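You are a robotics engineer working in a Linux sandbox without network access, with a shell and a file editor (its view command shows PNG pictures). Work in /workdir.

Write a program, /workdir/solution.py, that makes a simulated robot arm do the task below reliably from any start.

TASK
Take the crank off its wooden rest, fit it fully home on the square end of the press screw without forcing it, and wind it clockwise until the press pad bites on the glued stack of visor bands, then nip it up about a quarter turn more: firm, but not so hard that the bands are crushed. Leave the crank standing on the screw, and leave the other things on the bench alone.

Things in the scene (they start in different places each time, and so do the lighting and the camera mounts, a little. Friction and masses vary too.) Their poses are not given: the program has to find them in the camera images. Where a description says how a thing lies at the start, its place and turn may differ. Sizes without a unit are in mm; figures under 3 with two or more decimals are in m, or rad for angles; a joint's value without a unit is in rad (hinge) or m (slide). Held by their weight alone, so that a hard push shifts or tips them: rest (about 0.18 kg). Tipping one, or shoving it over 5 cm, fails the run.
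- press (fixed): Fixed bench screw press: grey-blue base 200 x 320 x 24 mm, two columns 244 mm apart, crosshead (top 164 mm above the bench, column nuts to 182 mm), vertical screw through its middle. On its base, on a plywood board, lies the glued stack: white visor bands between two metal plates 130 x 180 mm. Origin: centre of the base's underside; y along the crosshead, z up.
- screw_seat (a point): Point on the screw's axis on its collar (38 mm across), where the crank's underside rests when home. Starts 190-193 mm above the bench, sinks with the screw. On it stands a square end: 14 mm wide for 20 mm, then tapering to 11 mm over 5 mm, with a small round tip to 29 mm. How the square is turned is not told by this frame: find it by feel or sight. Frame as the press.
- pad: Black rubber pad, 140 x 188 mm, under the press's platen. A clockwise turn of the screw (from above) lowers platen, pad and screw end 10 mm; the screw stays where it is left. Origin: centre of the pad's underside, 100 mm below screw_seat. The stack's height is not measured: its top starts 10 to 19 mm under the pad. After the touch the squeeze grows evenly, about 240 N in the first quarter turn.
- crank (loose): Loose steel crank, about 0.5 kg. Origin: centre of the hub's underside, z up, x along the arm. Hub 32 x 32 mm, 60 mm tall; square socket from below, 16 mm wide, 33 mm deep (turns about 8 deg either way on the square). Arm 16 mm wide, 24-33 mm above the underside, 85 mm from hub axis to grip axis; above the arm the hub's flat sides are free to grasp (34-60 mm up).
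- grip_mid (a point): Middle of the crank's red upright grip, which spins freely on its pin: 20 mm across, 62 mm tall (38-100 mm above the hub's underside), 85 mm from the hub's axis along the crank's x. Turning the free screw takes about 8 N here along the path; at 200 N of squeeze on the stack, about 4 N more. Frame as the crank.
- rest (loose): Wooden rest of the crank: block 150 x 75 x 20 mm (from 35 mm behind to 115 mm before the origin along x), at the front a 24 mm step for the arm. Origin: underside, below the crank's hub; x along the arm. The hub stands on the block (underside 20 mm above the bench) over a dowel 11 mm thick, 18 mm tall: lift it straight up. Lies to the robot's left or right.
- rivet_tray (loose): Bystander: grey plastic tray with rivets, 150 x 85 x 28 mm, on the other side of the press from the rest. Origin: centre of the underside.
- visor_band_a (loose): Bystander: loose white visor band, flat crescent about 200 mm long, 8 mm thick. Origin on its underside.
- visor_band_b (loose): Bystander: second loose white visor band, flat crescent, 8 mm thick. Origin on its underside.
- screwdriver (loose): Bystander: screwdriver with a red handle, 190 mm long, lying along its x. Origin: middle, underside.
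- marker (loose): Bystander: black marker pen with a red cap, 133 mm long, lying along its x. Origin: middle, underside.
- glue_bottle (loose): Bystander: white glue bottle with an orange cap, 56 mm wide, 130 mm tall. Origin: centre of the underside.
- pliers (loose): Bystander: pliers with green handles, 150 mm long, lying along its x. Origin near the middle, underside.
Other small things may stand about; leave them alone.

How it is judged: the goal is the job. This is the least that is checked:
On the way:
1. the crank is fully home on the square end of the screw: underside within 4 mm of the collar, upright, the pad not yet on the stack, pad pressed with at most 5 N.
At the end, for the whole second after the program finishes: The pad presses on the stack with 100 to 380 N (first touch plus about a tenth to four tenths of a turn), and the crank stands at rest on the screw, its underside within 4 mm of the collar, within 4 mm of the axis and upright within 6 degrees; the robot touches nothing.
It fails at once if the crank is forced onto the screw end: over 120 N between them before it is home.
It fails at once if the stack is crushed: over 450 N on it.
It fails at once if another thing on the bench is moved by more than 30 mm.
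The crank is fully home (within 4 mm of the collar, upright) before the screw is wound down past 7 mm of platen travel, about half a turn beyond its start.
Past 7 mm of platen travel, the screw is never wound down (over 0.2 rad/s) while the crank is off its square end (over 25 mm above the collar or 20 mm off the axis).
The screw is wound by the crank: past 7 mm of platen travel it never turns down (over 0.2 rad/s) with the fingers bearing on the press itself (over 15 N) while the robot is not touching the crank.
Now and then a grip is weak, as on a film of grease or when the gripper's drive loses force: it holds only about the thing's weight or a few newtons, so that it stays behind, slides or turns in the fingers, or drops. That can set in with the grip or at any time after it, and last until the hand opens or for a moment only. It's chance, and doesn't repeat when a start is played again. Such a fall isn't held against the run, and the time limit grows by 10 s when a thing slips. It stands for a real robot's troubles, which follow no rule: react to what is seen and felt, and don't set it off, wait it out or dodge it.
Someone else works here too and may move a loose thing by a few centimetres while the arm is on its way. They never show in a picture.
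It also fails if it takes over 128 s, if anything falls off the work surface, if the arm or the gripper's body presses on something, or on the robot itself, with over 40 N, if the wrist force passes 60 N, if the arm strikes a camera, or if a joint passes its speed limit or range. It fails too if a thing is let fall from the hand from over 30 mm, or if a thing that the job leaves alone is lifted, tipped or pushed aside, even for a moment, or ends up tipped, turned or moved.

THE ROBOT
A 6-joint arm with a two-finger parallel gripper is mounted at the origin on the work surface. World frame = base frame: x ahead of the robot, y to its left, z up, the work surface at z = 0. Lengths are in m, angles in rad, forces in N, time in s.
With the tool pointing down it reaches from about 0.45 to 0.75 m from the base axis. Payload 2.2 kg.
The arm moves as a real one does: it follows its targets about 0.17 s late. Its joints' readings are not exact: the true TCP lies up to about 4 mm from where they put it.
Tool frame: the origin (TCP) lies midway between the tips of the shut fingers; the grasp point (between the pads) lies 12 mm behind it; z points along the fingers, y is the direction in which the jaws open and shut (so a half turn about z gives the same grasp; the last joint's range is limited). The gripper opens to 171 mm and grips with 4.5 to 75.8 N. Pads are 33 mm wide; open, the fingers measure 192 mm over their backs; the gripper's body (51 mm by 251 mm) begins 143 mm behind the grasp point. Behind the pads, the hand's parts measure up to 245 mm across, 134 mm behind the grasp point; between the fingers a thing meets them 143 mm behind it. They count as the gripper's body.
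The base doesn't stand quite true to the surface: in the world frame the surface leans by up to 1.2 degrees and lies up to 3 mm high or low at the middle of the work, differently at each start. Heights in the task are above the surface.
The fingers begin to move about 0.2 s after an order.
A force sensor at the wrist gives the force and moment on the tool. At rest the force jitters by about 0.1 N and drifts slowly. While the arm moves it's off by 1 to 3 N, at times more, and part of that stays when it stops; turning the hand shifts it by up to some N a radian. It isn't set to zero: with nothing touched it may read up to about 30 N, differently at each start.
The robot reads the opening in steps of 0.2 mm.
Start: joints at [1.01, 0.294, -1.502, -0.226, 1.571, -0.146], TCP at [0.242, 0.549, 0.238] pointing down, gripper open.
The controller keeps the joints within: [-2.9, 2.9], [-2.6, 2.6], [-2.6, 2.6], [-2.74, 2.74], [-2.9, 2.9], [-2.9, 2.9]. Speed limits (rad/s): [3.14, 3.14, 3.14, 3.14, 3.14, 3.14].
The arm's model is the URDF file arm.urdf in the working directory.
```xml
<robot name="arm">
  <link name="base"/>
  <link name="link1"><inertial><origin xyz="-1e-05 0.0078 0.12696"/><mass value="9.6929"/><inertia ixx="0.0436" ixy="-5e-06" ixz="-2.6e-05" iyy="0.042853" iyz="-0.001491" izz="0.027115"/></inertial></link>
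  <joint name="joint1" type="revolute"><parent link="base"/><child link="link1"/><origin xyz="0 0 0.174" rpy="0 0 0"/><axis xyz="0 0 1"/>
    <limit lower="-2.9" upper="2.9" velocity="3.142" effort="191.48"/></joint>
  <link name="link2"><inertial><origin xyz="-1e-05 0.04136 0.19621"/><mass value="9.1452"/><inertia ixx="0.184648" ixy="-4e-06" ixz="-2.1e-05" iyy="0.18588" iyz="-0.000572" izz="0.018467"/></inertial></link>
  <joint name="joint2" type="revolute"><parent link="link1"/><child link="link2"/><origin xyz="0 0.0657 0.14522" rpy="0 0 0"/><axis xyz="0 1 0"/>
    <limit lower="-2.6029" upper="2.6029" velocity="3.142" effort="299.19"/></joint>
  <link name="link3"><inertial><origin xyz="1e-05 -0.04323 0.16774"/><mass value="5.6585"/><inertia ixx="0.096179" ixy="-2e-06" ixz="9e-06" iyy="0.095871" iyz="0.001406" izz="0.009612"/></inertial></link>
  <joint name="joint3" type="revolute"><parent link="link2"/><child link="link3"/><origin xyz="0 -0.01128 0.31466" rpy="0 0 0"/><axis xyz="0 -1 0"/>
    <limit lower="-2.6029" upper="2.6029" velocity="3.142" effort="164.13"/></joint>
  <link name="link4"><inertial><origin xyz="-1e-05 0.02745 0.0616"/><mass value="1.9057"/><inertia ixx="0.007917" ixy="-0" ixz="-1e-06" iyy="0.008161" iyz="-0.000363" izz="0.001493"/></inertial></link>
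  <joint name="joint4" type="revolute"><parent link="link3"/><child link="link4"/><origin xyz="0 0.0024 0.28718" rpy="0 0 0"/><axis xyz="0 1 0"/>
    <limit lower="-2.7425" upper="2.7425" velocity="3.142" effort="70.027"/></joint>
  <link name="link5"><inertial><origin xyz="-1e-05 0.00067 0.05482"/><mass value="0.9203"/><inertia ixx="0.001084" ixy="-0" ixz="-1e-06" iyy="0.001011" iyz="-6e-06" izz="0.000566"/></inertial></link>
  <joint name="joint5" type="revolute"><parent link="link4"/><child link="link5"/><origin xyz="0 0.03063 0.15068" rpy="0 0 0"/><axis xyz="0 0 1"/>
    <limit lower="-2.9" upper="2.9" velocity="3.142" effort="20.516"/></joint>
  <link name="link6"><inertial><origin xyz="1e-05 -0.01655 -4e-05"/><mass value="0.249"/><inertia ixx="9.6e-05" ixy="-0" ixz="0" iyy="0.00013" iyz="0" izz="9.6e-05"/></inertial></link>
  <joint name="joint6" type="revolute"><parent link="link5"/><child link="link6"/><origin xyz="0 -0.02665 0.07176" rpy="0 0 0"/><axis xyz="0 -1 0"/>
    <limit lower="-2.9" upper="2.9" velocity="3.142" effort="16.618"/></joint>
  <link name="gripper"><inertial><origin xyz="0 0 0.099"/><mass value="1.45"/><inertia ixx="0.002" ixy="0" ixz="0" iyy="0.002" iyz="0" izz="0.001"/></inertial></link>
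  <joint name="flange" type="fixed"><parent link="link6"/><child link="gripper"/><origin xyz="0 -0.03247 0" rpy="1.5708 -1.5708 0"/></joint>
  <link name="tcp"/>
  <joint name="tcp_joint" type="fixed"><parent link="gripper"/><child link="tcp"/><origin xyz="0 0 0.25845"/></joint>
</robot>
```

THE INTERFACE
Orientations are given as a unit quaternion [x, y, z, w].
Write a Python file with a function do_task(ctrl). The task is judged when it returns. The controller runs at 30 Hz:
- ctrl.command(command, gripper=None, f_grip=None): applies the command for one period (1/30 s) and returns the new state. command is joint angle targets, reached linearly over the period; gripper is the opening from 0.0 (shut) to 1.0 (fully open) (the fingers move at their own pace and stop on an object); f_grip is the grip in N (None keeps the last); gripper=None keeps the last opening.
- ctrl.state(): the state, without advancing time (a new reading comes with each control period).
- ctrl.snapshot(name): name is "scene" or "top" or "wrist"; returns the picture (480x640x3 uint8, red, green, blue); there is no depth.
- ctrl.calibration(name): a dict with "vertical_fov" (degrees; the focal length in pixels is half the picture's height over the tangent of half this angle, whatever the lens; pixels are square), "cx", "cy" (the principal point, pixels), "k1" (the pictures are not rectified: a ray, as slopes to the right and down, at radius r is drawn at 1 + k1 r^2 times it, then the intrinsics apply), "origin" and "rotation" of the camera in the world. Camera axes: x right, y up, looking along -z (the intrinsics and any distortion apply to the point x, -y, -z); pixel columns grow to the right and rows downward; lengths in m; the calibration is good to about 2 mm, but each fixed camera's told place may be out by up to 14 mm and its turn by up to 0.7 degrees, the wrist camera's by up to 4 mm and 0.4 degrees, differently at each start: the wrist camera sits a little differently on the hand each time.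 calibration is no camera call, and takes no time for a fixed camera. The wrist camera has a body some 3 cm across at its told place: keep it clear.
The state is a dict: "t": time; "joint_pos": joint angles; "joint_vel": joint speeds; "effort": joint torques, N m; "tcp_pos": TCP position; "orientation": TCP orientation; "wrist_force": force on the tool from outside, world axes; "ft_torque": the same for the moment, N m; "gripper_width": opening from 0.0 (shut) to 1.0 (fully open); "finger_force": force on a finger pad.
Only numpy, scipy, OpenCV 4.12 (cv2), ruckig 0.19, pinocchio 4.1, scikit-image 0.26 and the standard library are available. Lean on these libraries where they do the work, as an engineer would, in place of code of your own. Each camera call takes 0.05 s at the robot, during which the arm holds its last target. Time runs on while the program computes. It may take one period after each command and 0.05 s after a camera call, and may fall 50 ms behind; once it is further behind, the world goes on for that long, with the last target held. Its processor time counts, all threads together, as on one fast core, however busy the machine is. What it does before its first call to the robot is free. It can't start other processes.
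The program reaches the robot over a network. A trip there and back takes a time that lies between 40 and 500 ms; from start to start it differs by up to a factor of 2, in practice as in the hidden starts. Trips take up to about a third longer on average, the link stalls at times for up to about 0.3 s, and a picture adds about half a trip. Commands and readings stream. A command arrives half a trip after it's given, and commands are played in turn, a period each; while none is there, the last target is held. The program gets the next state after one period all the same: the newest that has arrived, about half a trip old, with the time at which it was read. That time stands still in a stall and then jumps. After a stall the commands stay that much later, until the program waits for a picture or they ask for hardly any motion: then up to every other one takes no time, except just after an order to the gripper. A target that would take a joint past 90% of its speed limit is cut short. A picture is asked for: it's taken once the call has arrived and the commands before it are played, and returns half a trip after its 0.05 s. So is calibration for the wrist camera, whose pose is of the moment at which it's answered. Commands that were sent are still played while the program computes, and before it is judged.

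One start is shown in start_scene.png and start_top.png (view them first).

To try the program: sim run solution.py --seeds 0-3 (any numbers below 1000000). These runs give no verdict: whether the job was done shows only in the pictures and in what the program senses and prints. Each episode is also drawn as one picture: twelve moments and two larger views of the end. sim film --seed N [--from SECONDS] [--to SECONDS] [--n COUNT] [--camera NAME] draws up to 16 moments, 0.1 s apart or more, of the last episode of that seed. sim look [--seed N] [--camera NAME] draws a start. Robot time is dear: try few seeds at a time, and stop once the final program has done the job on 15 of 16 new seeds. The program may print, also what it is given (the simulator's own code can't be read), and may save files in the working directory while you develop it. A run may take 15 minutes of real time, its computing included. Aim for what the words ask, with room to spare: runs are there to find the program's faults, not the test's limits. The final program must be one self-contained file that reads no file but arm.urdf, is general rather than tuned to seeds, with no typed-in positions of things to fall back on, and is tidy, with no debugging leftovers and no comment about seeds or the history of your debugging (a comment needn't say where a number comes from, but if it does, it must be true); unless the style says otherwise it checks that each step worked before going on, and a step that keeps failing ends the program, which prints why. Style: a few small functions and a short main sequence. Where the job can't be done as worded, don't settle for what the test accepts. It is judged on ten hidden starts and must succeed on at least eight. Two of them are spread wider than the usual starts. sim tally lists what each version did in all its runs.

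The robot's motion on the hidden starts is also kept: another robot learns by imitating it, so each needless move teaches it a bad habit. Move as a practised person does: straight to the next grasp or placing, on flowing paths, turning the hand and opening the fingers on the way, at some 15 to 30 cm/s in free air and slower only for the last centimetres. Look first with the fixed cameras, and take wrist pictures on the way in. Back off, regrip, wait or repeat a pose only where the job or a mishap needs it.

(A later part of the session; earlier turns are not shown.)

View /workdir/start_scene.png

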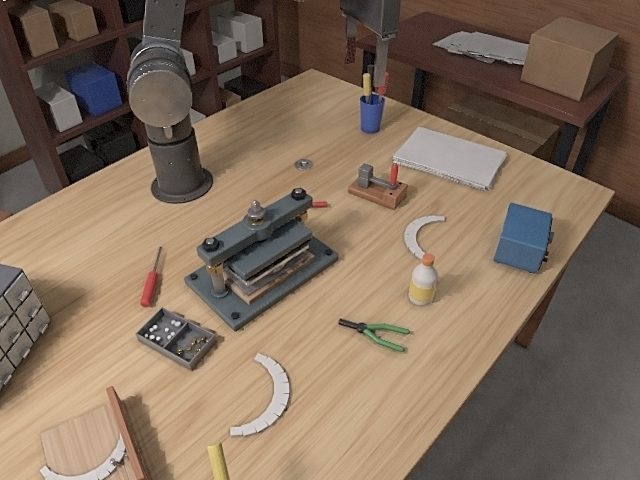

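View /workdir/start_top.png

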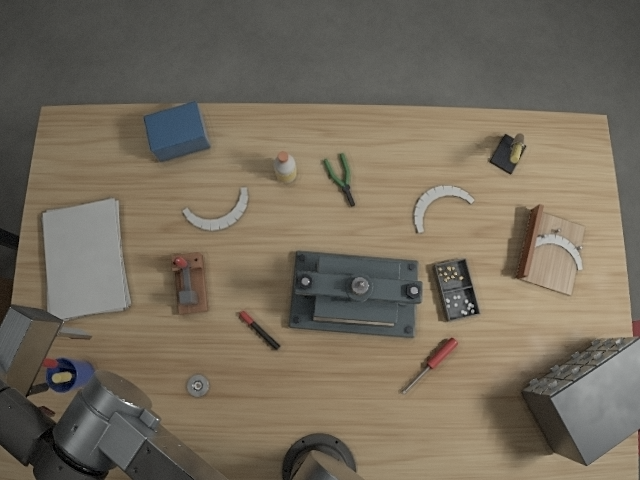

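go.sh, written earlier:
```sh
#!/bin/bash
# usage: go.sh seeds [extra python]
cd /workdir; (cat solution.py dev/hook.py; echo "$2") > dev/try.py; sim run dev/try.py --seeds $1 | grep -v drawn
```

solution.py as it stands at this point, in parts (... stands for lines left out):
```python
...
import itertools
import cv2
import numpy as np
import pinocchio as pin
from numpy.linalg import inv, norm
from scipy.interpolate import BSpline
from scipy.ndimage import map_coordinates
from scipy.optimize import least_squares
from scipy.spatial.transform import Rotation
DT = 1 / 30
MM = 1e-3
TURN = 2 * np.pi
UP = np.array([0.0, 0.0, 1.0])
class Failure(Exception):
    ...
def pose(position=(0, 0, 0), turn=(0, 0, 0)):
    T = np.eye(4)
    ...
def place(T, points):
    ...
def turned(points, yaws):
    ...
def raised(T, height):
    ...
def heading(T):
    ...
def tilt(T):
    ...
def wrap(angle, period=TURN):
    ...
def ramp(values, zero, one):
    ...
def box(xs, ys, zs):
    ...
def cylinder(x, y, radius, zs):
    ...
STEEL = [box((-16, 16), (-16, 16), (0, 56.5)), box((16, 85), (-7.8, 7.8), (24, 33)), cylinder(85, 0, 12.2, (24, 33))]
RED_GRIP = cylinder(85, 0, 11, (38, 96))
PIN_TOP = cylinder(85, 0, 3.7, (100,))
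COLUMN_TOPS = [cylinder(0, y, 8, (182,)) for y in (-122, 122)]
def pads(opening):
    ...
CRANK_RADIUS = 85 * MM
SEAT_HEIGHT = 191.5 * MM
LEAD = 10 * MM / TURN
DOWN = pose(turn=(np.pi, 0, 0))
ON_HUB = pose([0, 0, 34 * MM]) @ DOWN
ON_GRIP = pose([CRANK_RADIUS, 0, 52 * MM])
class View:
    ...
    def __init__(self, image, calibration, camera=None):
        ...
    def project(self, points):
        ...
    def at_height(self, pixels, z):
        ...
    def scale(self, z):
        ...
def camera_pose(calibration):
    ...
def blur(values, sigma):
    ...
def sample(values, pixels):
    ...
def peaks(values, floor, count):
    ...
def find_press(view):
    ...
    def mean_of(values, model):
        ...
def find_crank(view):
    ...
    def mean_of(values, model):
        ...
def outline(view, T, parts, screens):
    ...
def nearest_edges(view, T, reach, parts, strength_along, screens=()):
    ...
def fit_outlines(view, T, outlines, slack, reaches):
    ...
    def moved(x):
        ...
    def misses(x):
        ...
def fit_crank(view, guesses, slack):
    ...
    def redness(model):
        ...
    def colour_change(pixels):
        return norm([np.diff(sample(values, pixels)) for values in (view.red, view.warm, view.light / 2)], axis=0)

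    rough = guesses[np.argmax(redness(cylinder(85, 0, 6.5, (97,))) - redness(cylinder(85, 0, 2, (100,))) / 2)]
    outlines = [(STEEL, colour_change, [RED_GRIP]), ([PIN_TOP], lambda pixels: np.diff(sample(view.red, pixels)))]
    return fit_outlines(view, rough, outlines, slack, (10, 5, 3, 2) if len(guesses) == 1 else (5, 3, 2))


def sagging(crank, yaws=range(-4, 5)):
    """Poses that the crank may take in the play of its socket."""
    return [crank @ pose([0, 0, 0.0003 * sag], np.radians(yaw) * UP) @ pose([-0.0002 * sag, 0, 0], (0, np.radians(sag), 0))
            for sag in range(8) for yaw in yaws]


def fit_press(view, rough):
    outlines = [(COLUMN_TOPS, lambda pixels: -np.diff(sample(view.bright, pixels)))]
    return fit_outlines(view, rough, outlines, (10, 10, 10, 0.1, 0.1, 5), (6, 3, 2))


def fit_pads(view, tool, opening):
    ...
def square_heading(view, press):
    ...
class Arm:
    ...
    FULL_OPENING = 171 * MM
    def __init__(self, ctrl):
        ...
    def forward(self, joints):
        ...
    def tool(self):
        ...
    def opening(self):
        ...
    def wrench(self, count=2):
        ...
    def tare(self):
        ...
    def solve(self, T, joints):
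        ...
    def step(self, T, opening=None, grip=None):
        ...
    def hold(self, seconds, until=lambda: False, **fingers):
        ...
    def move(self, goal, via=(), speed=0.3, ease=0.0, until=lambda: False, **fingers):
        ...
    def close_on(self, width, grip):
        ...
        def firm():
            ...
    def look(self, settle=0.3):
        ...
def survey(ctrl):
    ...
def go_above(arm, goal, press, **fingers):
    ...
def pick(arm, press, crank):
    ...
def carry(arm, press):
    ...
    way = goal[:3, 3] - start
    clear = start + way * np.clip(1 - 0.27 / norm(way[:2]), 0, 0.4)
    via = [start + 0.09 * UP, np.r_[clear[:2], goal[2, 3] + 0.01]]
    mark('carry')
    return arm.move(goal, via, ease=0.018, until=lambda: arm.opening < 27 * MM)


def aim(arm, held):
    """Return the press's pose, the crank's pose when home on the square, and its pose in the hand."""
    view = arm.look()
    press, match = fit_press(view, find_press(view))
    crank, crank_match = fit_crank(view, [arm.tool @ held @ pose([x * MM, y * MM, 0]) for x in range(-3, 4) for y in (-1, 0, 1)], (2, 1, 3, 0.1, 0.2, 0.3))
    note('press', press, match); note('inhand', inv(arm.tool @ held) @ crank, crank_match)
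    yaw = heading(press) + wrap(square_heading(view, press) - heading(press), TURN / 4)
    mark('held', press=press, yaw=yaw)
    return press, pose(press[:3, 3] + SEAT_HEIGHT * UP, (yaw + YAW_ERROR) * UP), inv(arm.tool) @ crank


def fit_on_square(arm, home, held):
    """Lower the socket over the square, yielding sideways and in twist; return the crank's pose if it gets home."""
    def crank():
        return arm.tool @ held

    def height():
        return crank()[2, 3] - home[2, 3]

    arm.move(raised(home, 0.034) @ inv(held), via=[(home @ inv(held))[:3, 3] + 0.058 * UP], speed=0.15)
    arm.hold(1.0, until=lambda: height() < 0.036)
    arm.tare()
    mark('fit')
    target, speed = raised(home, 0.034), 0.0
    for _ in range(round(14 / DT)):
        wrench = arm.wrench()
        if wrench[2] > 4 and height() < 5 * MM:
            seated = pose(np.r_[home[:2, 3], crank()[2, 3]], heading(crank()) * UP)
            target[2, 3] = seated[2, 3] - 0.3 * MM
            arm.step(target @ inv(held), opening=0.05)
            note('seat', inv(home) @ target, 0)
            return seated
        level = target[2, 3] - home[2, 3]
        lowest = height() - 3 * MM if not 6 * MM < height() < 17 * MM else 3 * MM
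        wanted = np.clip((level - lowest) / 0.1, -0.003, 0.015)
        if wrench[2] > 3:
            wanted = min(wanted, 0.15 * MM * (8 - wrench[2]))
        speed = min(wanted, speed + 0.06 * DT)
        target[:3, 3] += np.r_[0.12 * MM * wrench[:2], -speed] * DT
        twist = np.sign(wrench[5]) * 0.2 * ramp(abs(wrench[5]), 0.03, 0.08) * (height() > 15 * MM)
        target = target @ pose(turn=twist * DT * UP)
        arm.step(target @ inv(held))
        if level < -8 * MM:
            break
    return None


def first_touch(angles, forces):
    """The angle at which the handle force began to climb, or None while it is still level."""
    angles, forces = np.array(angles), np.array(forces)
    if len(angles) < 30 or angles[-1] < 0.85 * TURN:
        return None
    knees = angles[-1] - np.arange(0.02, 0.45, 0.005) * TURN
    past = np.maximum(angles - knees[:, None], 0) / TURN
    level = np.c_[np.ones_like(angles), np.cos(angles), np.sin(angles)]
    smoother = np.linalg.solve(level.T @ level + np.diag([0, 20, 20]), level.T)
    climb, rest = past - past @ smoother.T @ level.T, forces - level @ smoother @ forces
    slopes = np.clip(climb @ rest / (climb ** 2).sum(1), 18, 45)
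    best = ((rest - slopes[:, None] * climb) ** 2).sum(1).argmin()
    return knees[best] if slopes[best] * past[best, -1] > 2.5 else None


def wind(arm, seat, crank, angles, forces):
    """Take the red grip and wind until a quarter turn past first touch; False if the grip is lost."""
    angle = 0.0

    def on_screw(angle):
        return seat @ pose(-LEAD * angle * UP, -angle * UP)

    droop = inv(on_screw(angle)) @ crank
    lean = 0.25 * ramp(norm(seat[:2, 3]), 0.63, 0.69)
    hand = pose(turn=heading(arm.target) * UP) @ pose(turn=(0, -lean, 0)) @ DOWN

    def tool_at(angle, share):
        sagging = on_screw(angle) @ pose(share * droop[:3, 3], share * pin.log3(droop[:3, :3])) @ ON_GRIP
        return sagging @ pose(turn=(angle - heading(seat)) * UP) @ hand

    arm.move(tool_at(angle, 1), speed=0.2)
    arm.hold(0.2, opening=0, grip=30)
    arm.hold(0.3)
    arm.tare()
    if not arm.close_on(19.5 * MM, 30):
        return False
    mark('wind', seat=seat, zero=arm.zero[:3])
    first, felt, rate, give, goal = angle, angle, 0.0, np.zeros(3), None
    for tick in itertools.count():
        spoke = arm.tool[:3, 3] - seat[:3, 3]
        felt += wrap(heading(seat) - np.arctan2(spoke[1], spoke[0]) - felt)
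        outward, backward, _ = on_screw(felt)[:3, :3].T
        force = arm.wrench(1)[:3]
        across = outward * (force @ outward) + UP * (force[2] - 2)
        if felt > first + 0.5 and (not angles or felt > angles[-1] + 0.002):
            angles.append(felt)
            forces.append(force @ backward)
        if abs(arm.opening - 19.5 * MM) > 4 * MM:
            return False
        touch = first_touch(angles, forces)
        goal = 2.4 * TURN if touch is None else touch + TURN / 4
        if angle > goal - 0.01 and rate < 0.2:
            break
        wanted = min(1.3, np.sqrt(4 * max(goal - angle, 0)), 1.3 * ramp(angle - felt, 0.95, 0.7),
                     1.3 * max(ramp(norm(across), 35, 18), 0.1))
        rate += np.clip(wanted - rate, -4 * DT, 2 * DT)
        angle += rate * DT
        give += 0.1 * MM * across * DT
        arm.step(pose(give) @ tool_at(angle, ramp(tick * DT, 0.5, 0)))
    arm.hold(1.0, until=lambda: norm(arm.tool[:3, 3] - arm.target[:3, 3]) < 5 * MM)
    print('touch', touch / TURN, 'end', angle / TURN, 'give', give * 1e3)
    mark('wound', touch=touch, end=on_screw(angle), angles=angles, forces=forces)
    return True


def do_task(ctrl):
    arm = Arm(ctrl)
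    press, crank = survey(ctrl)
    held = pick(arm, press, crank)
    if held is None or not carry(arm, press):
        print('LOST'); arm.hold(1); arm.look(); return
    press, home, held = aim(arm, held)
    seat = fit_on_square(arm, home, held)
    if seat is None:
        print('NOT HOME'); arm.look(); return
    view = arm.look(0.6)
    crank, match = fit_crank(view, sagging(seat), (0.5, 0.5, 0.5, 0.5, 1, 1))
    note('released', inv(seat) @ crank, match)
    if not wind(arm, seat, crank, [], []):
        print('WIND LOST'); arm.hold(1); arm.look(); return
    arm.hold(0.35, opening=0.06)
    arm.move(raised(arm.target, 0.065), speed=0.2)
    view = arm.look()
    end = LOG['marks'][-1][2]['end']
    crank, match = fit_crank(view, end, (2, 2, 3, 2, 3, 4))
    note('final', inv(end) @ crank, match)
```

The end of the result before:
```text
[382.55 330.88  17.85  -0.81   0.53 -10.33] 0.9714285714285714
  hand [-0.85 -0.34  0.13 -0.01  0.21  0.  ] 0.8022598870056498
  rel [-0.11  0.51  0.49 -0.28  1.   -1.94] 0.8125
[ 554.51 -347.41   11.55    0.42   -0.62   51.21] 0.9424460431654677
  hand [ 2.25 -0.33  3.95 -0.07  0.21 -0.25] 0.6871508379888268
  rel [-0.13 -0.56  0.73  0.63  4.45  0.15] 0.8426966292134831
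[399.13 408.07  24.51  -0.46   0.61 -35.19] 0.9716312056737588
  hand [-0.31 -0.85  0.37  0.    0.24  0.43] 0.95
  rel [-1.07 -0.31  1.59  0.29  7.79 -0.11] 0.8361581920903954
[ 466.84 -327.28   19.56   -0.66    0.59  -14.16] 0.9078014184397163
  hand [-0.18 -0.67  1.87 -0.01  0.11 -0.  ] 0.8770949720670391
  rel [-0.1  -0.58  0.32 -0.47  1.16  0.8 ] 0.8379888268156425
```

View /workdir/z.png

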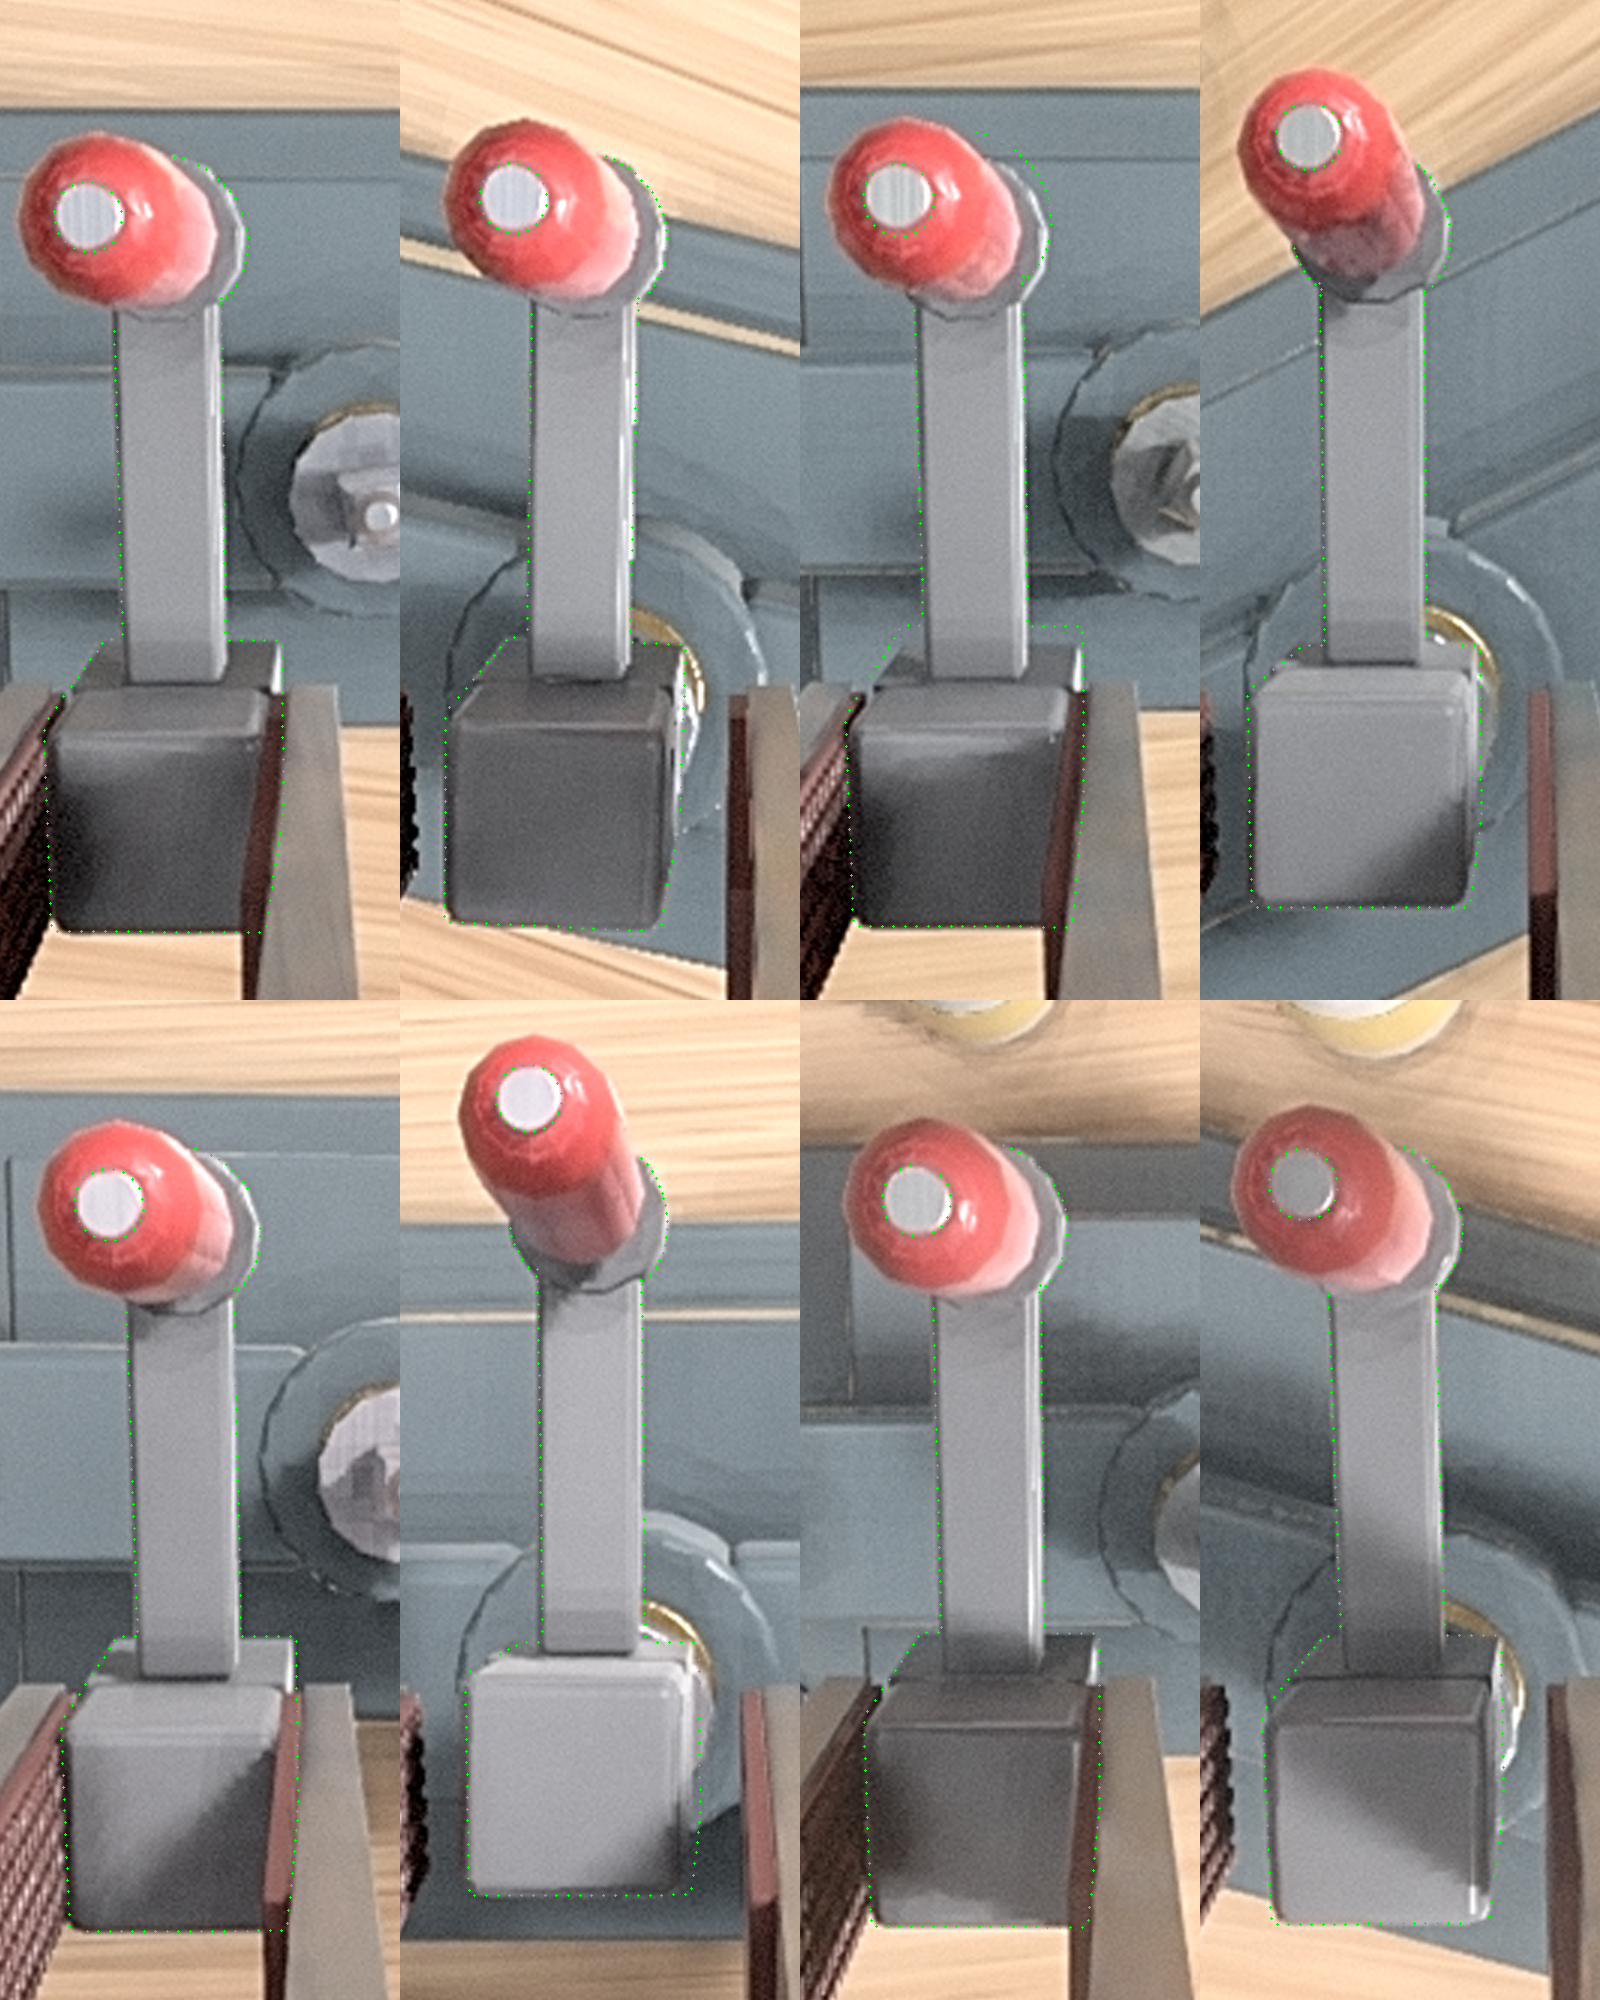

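```bash
cd /workdir; python - <<'E'
s=open('solution.py').read()
a=s.index('def sagging');b=s.index('def fit_press')
s=s[:a]+'''def sagging(crank, yaws):
    """Poses that the crank may take in the play of its socket."""
    return [crank @ pose([0, 0, 0.25 * MM * sag], np.radians(yaw) * UP) @ pose([-0.13 * MM * sag, 0, 0], (0, np.radians(sag), 0))
            for sag in range(9) for yaw in yaws]


'''+s[b:]
a=s.index('def aim(');
s=s[:a]+'''def aim(arm, held):
    """Return the press's pose, the crank's pose when home on the square, and its pose in the hand."""
    view = arm.look()
    press, match = fit_press(view, find_press(view))
    pivot = np.array([0, 0, 0.047])
    guesses = [arm.tool @ held @ pose(pivot, (0, np.radians(sag), 0)) @ pose(-pivot) for sag in range(-2, 12)]
    crank, crank_match = fit_crank(view, guesses, (2, 1, 3, 0.1, 0.7, 0.3))
    note('press', press, match); note('inhand', inv(arm.tool @ held) @ crank, crank_match)
    yaw = heading(press) + wrap(square_heading(view, press) - heading(press), TURN / 4)
    mark('held', press=press, yaw=yaw)
    return press, pose(press[:3, 3] + SEAT_HEIGHT * UP, (yaw + YAW_ERROR) * UP), inv(arm.tool) @ crank


def fit_on_square(arm, home, held):
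    """Lower the socket over the square, yielding sideways and in twist; return the crank's pose if it gets home."""
    target, speed = raised(home, 30 * MM), 0.0
    arm.move(target @ inv(held), via=[(home @ inv(held))[:3, 3] + 0.058 * UP], speed=0.15)
    mark('fit')
    for _ in range(round(12 / DT)):
        crank = arm.tool @ held
        height, level = crank[2, 3] - home[2, 3], target[2, 3] - home[2, 3]
        if height > 29.5 * MM:
            arm.tare()
        wrench = arm.wrench()
        if wrench[2] > 3.5 and height < 5 * MM:
            seated = pose(np.r_[home[:2, 3], crank[2, 3]], heading(crank) * UP)
            arm.step(raised(target, height - level) @ inv(held), opening=0.05)
            note('seat', inv(home) @ raised(target, height - level), 0)
            return seated
        # The readings come late, so where the crank may land the target keeps only a little ahead of them.
        lowest = min(height - 4.5 * MM, 1.5 * MM if height < 19 * MM else 1)
        wanted = np.clip((level - lowest) / 0.1, 0, 0.025)
        if wrench[2] > 3:
            wanted = min(wanted, 0.15 * MM * (8 - wrench[2]))
        speed = min(wanted, speed + 0.1 * DT)
        target[:3, 3] += np.r_[0.12 * MM * wrench[:2], -speed] * DT
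        twist = np.sign(wrench[5]) * 0.2 * ramp(abs(wrench[5]), 0.03, 0.08) * (height > 15 * MM)
        target = target @ pose(turn=twist * DT * UP)
        arm.step(target @ inv(held))
        if height < -7 * MM:
            break
    return None


def first_touch(feel):
    """From (angle, handle force) pairs: the angle at which the force began to climb, or None while it is level."""
    if not feel or feel[-1][0] < 0.7 * TURN:
        return None
    angles, forces = np.array(feel).T
    knees = angles[-1] - np.arange(0.02, 0.45, 0.005) * TURN
    past = np.maximum(angles - knees[:, None], 0) / TURN
    # The free screw's force is level, but for a wave from the sensor's offset.
    level = np.c_[np.ones_like(angles), np.cos(angles), np.sin(angles)]
    levelled = np.linalg.solve(level.T @ level + np.diag([0, 20, 20]), level.T)
    climb, rest = past - past @ levelled.T @ level.T, forces - level @ (levelled @ forces)
    usual, trust = 30, 0.03  # N per turn
    slopes = np.clip((climb @ rest + trust * usual) / ((climb ** 2).sum(1) + trust), 18, 45)
    best = (((rest - slopes[:, None] * climb) ** 2).sum(1) + trust * (slopes - usual) ** 2).argmin()
    rise = forces - level @ (levelled @ (forces - slopes[best] * past[best]))
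    return knees[best] if rise[-5:].mean() > 2.2 else None


def on_screw(seat, angle):
    """The crank's pose, home and upright, when wound clockwise by the angle."""
    return seat @ pose(-LEAD * angle * UP, -angle * UP)


def wind(arm, seat, crank, angle, feel):
    """Take the red grip, set the crank upright and wind to a quarter turn past first touch.

    Returns the angle reached, and False if the grip was lost on the way.
    """
    sag = inv(on_screw(seat, angle)) @ crank
    lean = 0.25 * ramp(norm(seat[:2, 3]), 0.63, 0.69)  # stretches the reach round a far screw
    hand = pose(turn=heading(arm.target) * UP) @ pose(turn=(0, -lean, 0)) @ DOWN

    def tool_at(angle, share):
        sagged = on_screw(seat, angle) @ pose(share * sag[:3, 3], share * pin.log3(sag[:3, :3]))
        return sagged @ ON_GRIP @ pose(turn=(angle - heading(seat)) * UP) @ hand

    grasp = tool_at(angle, 1)
    arm.move(grasp, via=[np.r_[grasp[:2, 3], max(grasp[2, 3], arm.target[2, 3] + 0.005)]], speed=0.2, opening=0.05)
    arm.hold(0.5, opening=0, grip=40)
    arm.tare()
    if not arm.close_on(19.5 * MM, 40):
        return angle, False
    mark('wind', seat=seat, zero=arm.zero[:3])
    felt = driven = angle
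    rate, lift, give = 0.0, 0.0, np.zeros(3)
    for tick in range(round(30 / DT)):
        spoke = arm.tool[:3, 3] - seat[:3, 3]
        felt += wrap(heading(seat) - np.arctan2(spoke[1], spoke[0]) - felt)
        outward, backward, _ = on_screw(seat, felt)[:3, :3].T
        force = arm.wrench(1)[:3]
        if force @ backward > 4.5 and felt > driven + 0.005:
            feel.append((felt, force @ backward))
            driven = felt
        if abs(arm.opening - 19.5 * MM) > 4 * MM or felt > driven + 0.6:
            feel[:] = [each for each in feel if each[0] < driven - 0.4]
            return driven, False
        touch = first_touch(feel)
        if touch is None and felt > 2.35 * TURN:
            raise Failure("the pad never met the stack")
        left = TURN if touch is None else touch + TURN / 4 - angle
        if left < 0.03 and angle - felt < 0.1:
            print('touch', touch / TURN, 'end', angle / TURN, 'give', give * 1e3)
            mark('wound', touch=touch, feel=feel)
            return felt, True
        binding = outward * (force @ outward) + UP * (force[2] - np.clip(force[2], -8, 5))
        wanted = min(np.sqrt(4 * max(left, 0)), 1.3 * ramp(angle - felt, 0.95, 0.7), 1.3 * ramp(norm(binding), 32, 15))
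        rate += np.clip(wanted - rate, -4 * DT, 2 * DT)
        angle += rate * DT
        give += 0.1 * MM * binding * DT
        # The hub rides just off the collar, so that it can't bind on it, and is set down during the nip.
        lift += np.clip(FLOAT * ramp(left, 0.1, 0.7) - lift, -6 * MM * DT, 6 * MM * DT)
        arm.step(pose(give + lift * UP) @ tool_at(angle, ramp(tick * DT, 0.5, 0)))
    raise Failure("the screw binds")


def stand_off(arm, seat, angle):
    """Let go of the grip, withdraw, and look; return the crank's pose and the angle it is wound to."""
    arm.hold(0.4, opening=0.11)
    above = pose(on_screw(seat, angle)[:3, 3], heading(arm.target) * UP) @ pose([-0.05, 0, 0.12]) @ DOWN
    arm.move(above, via=[np.r_[arm.target[:2, 3], above[2, 3] - 0.01], np.r_[arm.target[:2, 3], above[2, 3]]], speed=0.25)
    view = arm.look()
    crank, match = fit_crank(view, sagging(on_screw(seat, angle), range(-60, 60)), (0.5, 0.5, 3, 1, 1, 1))
    note('final', inv(on_screw(seat, angle)) @ crank, match)
    return crank, angle + wrap(heading(seat) - heading(crank) - angle)


def do_task(ctrl):
    arm = Arm(ctrl)
    press, crank = survey(ctrl)
    held = pick(arm, press, crank)
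    if held is None or not carry(arm, press):
        print('LOST'); arm.hold(1); arm.look(); return
    press, home, held = aim(arm, held)
    seat = fit_on_square(arm, home, held)
    if seat is None:
        print('NOT HOME'); arm.look(); return
    view = arm.look(0.6)
    crank, match = fit_crank(view, sagging(seat, range(-4, 5)), (0.5, 0.5, 0.5, 0.5, 1, 1))
    note('released', inv(seat) @ crank, match)
    angle, feel = 0.0, []
    for _ in range(4):
        angle, done = wind(arm, seat, crank, angle, feel)
        crank, angle = stand_off(arm, seat, angle)
        if done:
            return
        print('WIND LOST', angle / TURN)
'''
open('solution.py','w').write(s)
E
echo "FLOAT = 0.003" >> dev/hook.py; dev/go.sh 6-9; python dev/show.py 4
```

View /workdir/z.png

```text
seed 6: ran (29.13 s, 0.17 s of it while the program computed)
  peaks (forces smoothed over 0.04 s; joint_speed as a share of its limit): {'wrist_N': 29.91, 'joint_speed': 0.41}
  printed:
    crank [399.13 408.06  24.51  -0.46   0.61 -35.2 ] 0.97
    press [524.63 -22.48   0.42  -0.     0.    -3.09] 1.0
    inhand [-0.43 -0.81  0.22  0.    0.37  0.43] 0.97
    seat [ 0.03 -0.07  0.31  0.   -0.    0.  ] 0.0
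    released [-0.67 -0.39  1.15  0.37  6.05 -0.02] 0.82
    touch 1.4674271529117746 end 1.7358349193154274 give [ 1.35  0.62 -1.77]
    final [ 0.1  -0.35  0.56  0.64  0.98 14.16] 0.93
    dev/logs/1799218713537.pkl
seed 7: ran (30.66 s, 0.12 s of it while the program computed)
  peaks (forces smoothed over 0.04 s; joint_speed as a share of its limit): {'wrist_N': 33.18, 'joint_speed': 0.35}
  printed:
    crank [ 554.51 -347.4    11.56    0.42   -0.62   51.21] 0.94
    press [600.24  45.8   -0.5    0.     0.    -6.36] 1.0
    inhand [ 0.19  0.14  1.08 -0.14  0.06 -0.16] 0.79
    seat [ 0.   -0.57  1.13  0.    0.   -0.  ] 0.0
    released [-0.02 -0.86  0.23  0.41  1.29 -2.95] 0.86
    touch 1.3556375223028567 end 1.608702057737179 give [ 1.6   0.31 -1.55]
    final [-0.85  0.45  1.32 -0.58 -0.28  5.31] 0.94
    dev/logs/1799218713629.pkl
seed 8: ran (31.9 s, 0.15 s of it while the program computed)
  peaks (forces smoothed over 0.04 s; joint_speed as a share of its limit): {'wrist_N': 27.21, 'joint_speed': 0.35}
  printed:
    crank [382.55 330.88  17.85  -0.81   0.53 -10.32] 0.97
    press [479.6  -30.53  -1.36   0.     0.     6.13] 1.0
    inhand [-1.11 -0.18  0.02 -0.02  0.42 -0.07] 0.84
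    seat [ 0.06  0.04 -1.23  0.    0.   -0.  ] 0.0
    released [ 0.07  0.05  0.19 -0.23  1.09 -0.05] 0.81
    touch 1.5114734555362164 end 1.7621366323532022 give [ 0.03  2.17 -1.56]
    final [ 0.37 -0.39  1.22  0.35  0.58 13.46] 0.93
    dev/logs/1799218716094.pkl
seed 9: ran (33.7 s, 0.17 s of it while the program computed)
  peaks (forces smoothed over 0.04 s; joint_speed as a share of its limit): {'wrist_N': 26.08, 'joint_speed': 0.34}
  printed:
    crank [ 466.83 -327.28   19.56   -0.66    0.59  -14.16] 0.91
    press [591.09  26.98  -3.37   0.     0.    -6.78] 1.0
    inhand [-0.4  -0.61  1.56 -0.01  0.19 -0.03] 0.85
    seat [ 0.06 -0.09  0.02  0.   -0.   -0.  ] 0.0
    released [-0.37 -0.02  0.19 -0.37  1.11  0.2 ] 0.84
    touch 1.593797761195637 end 1.8586013074393575 give [ 0.6   1.58 -1.24]
    final [-0.1  -0.19  1.82  0.19  0.32  7.7 ] 0.92
    dev/logs/1799218718373.pkl
4 run
```

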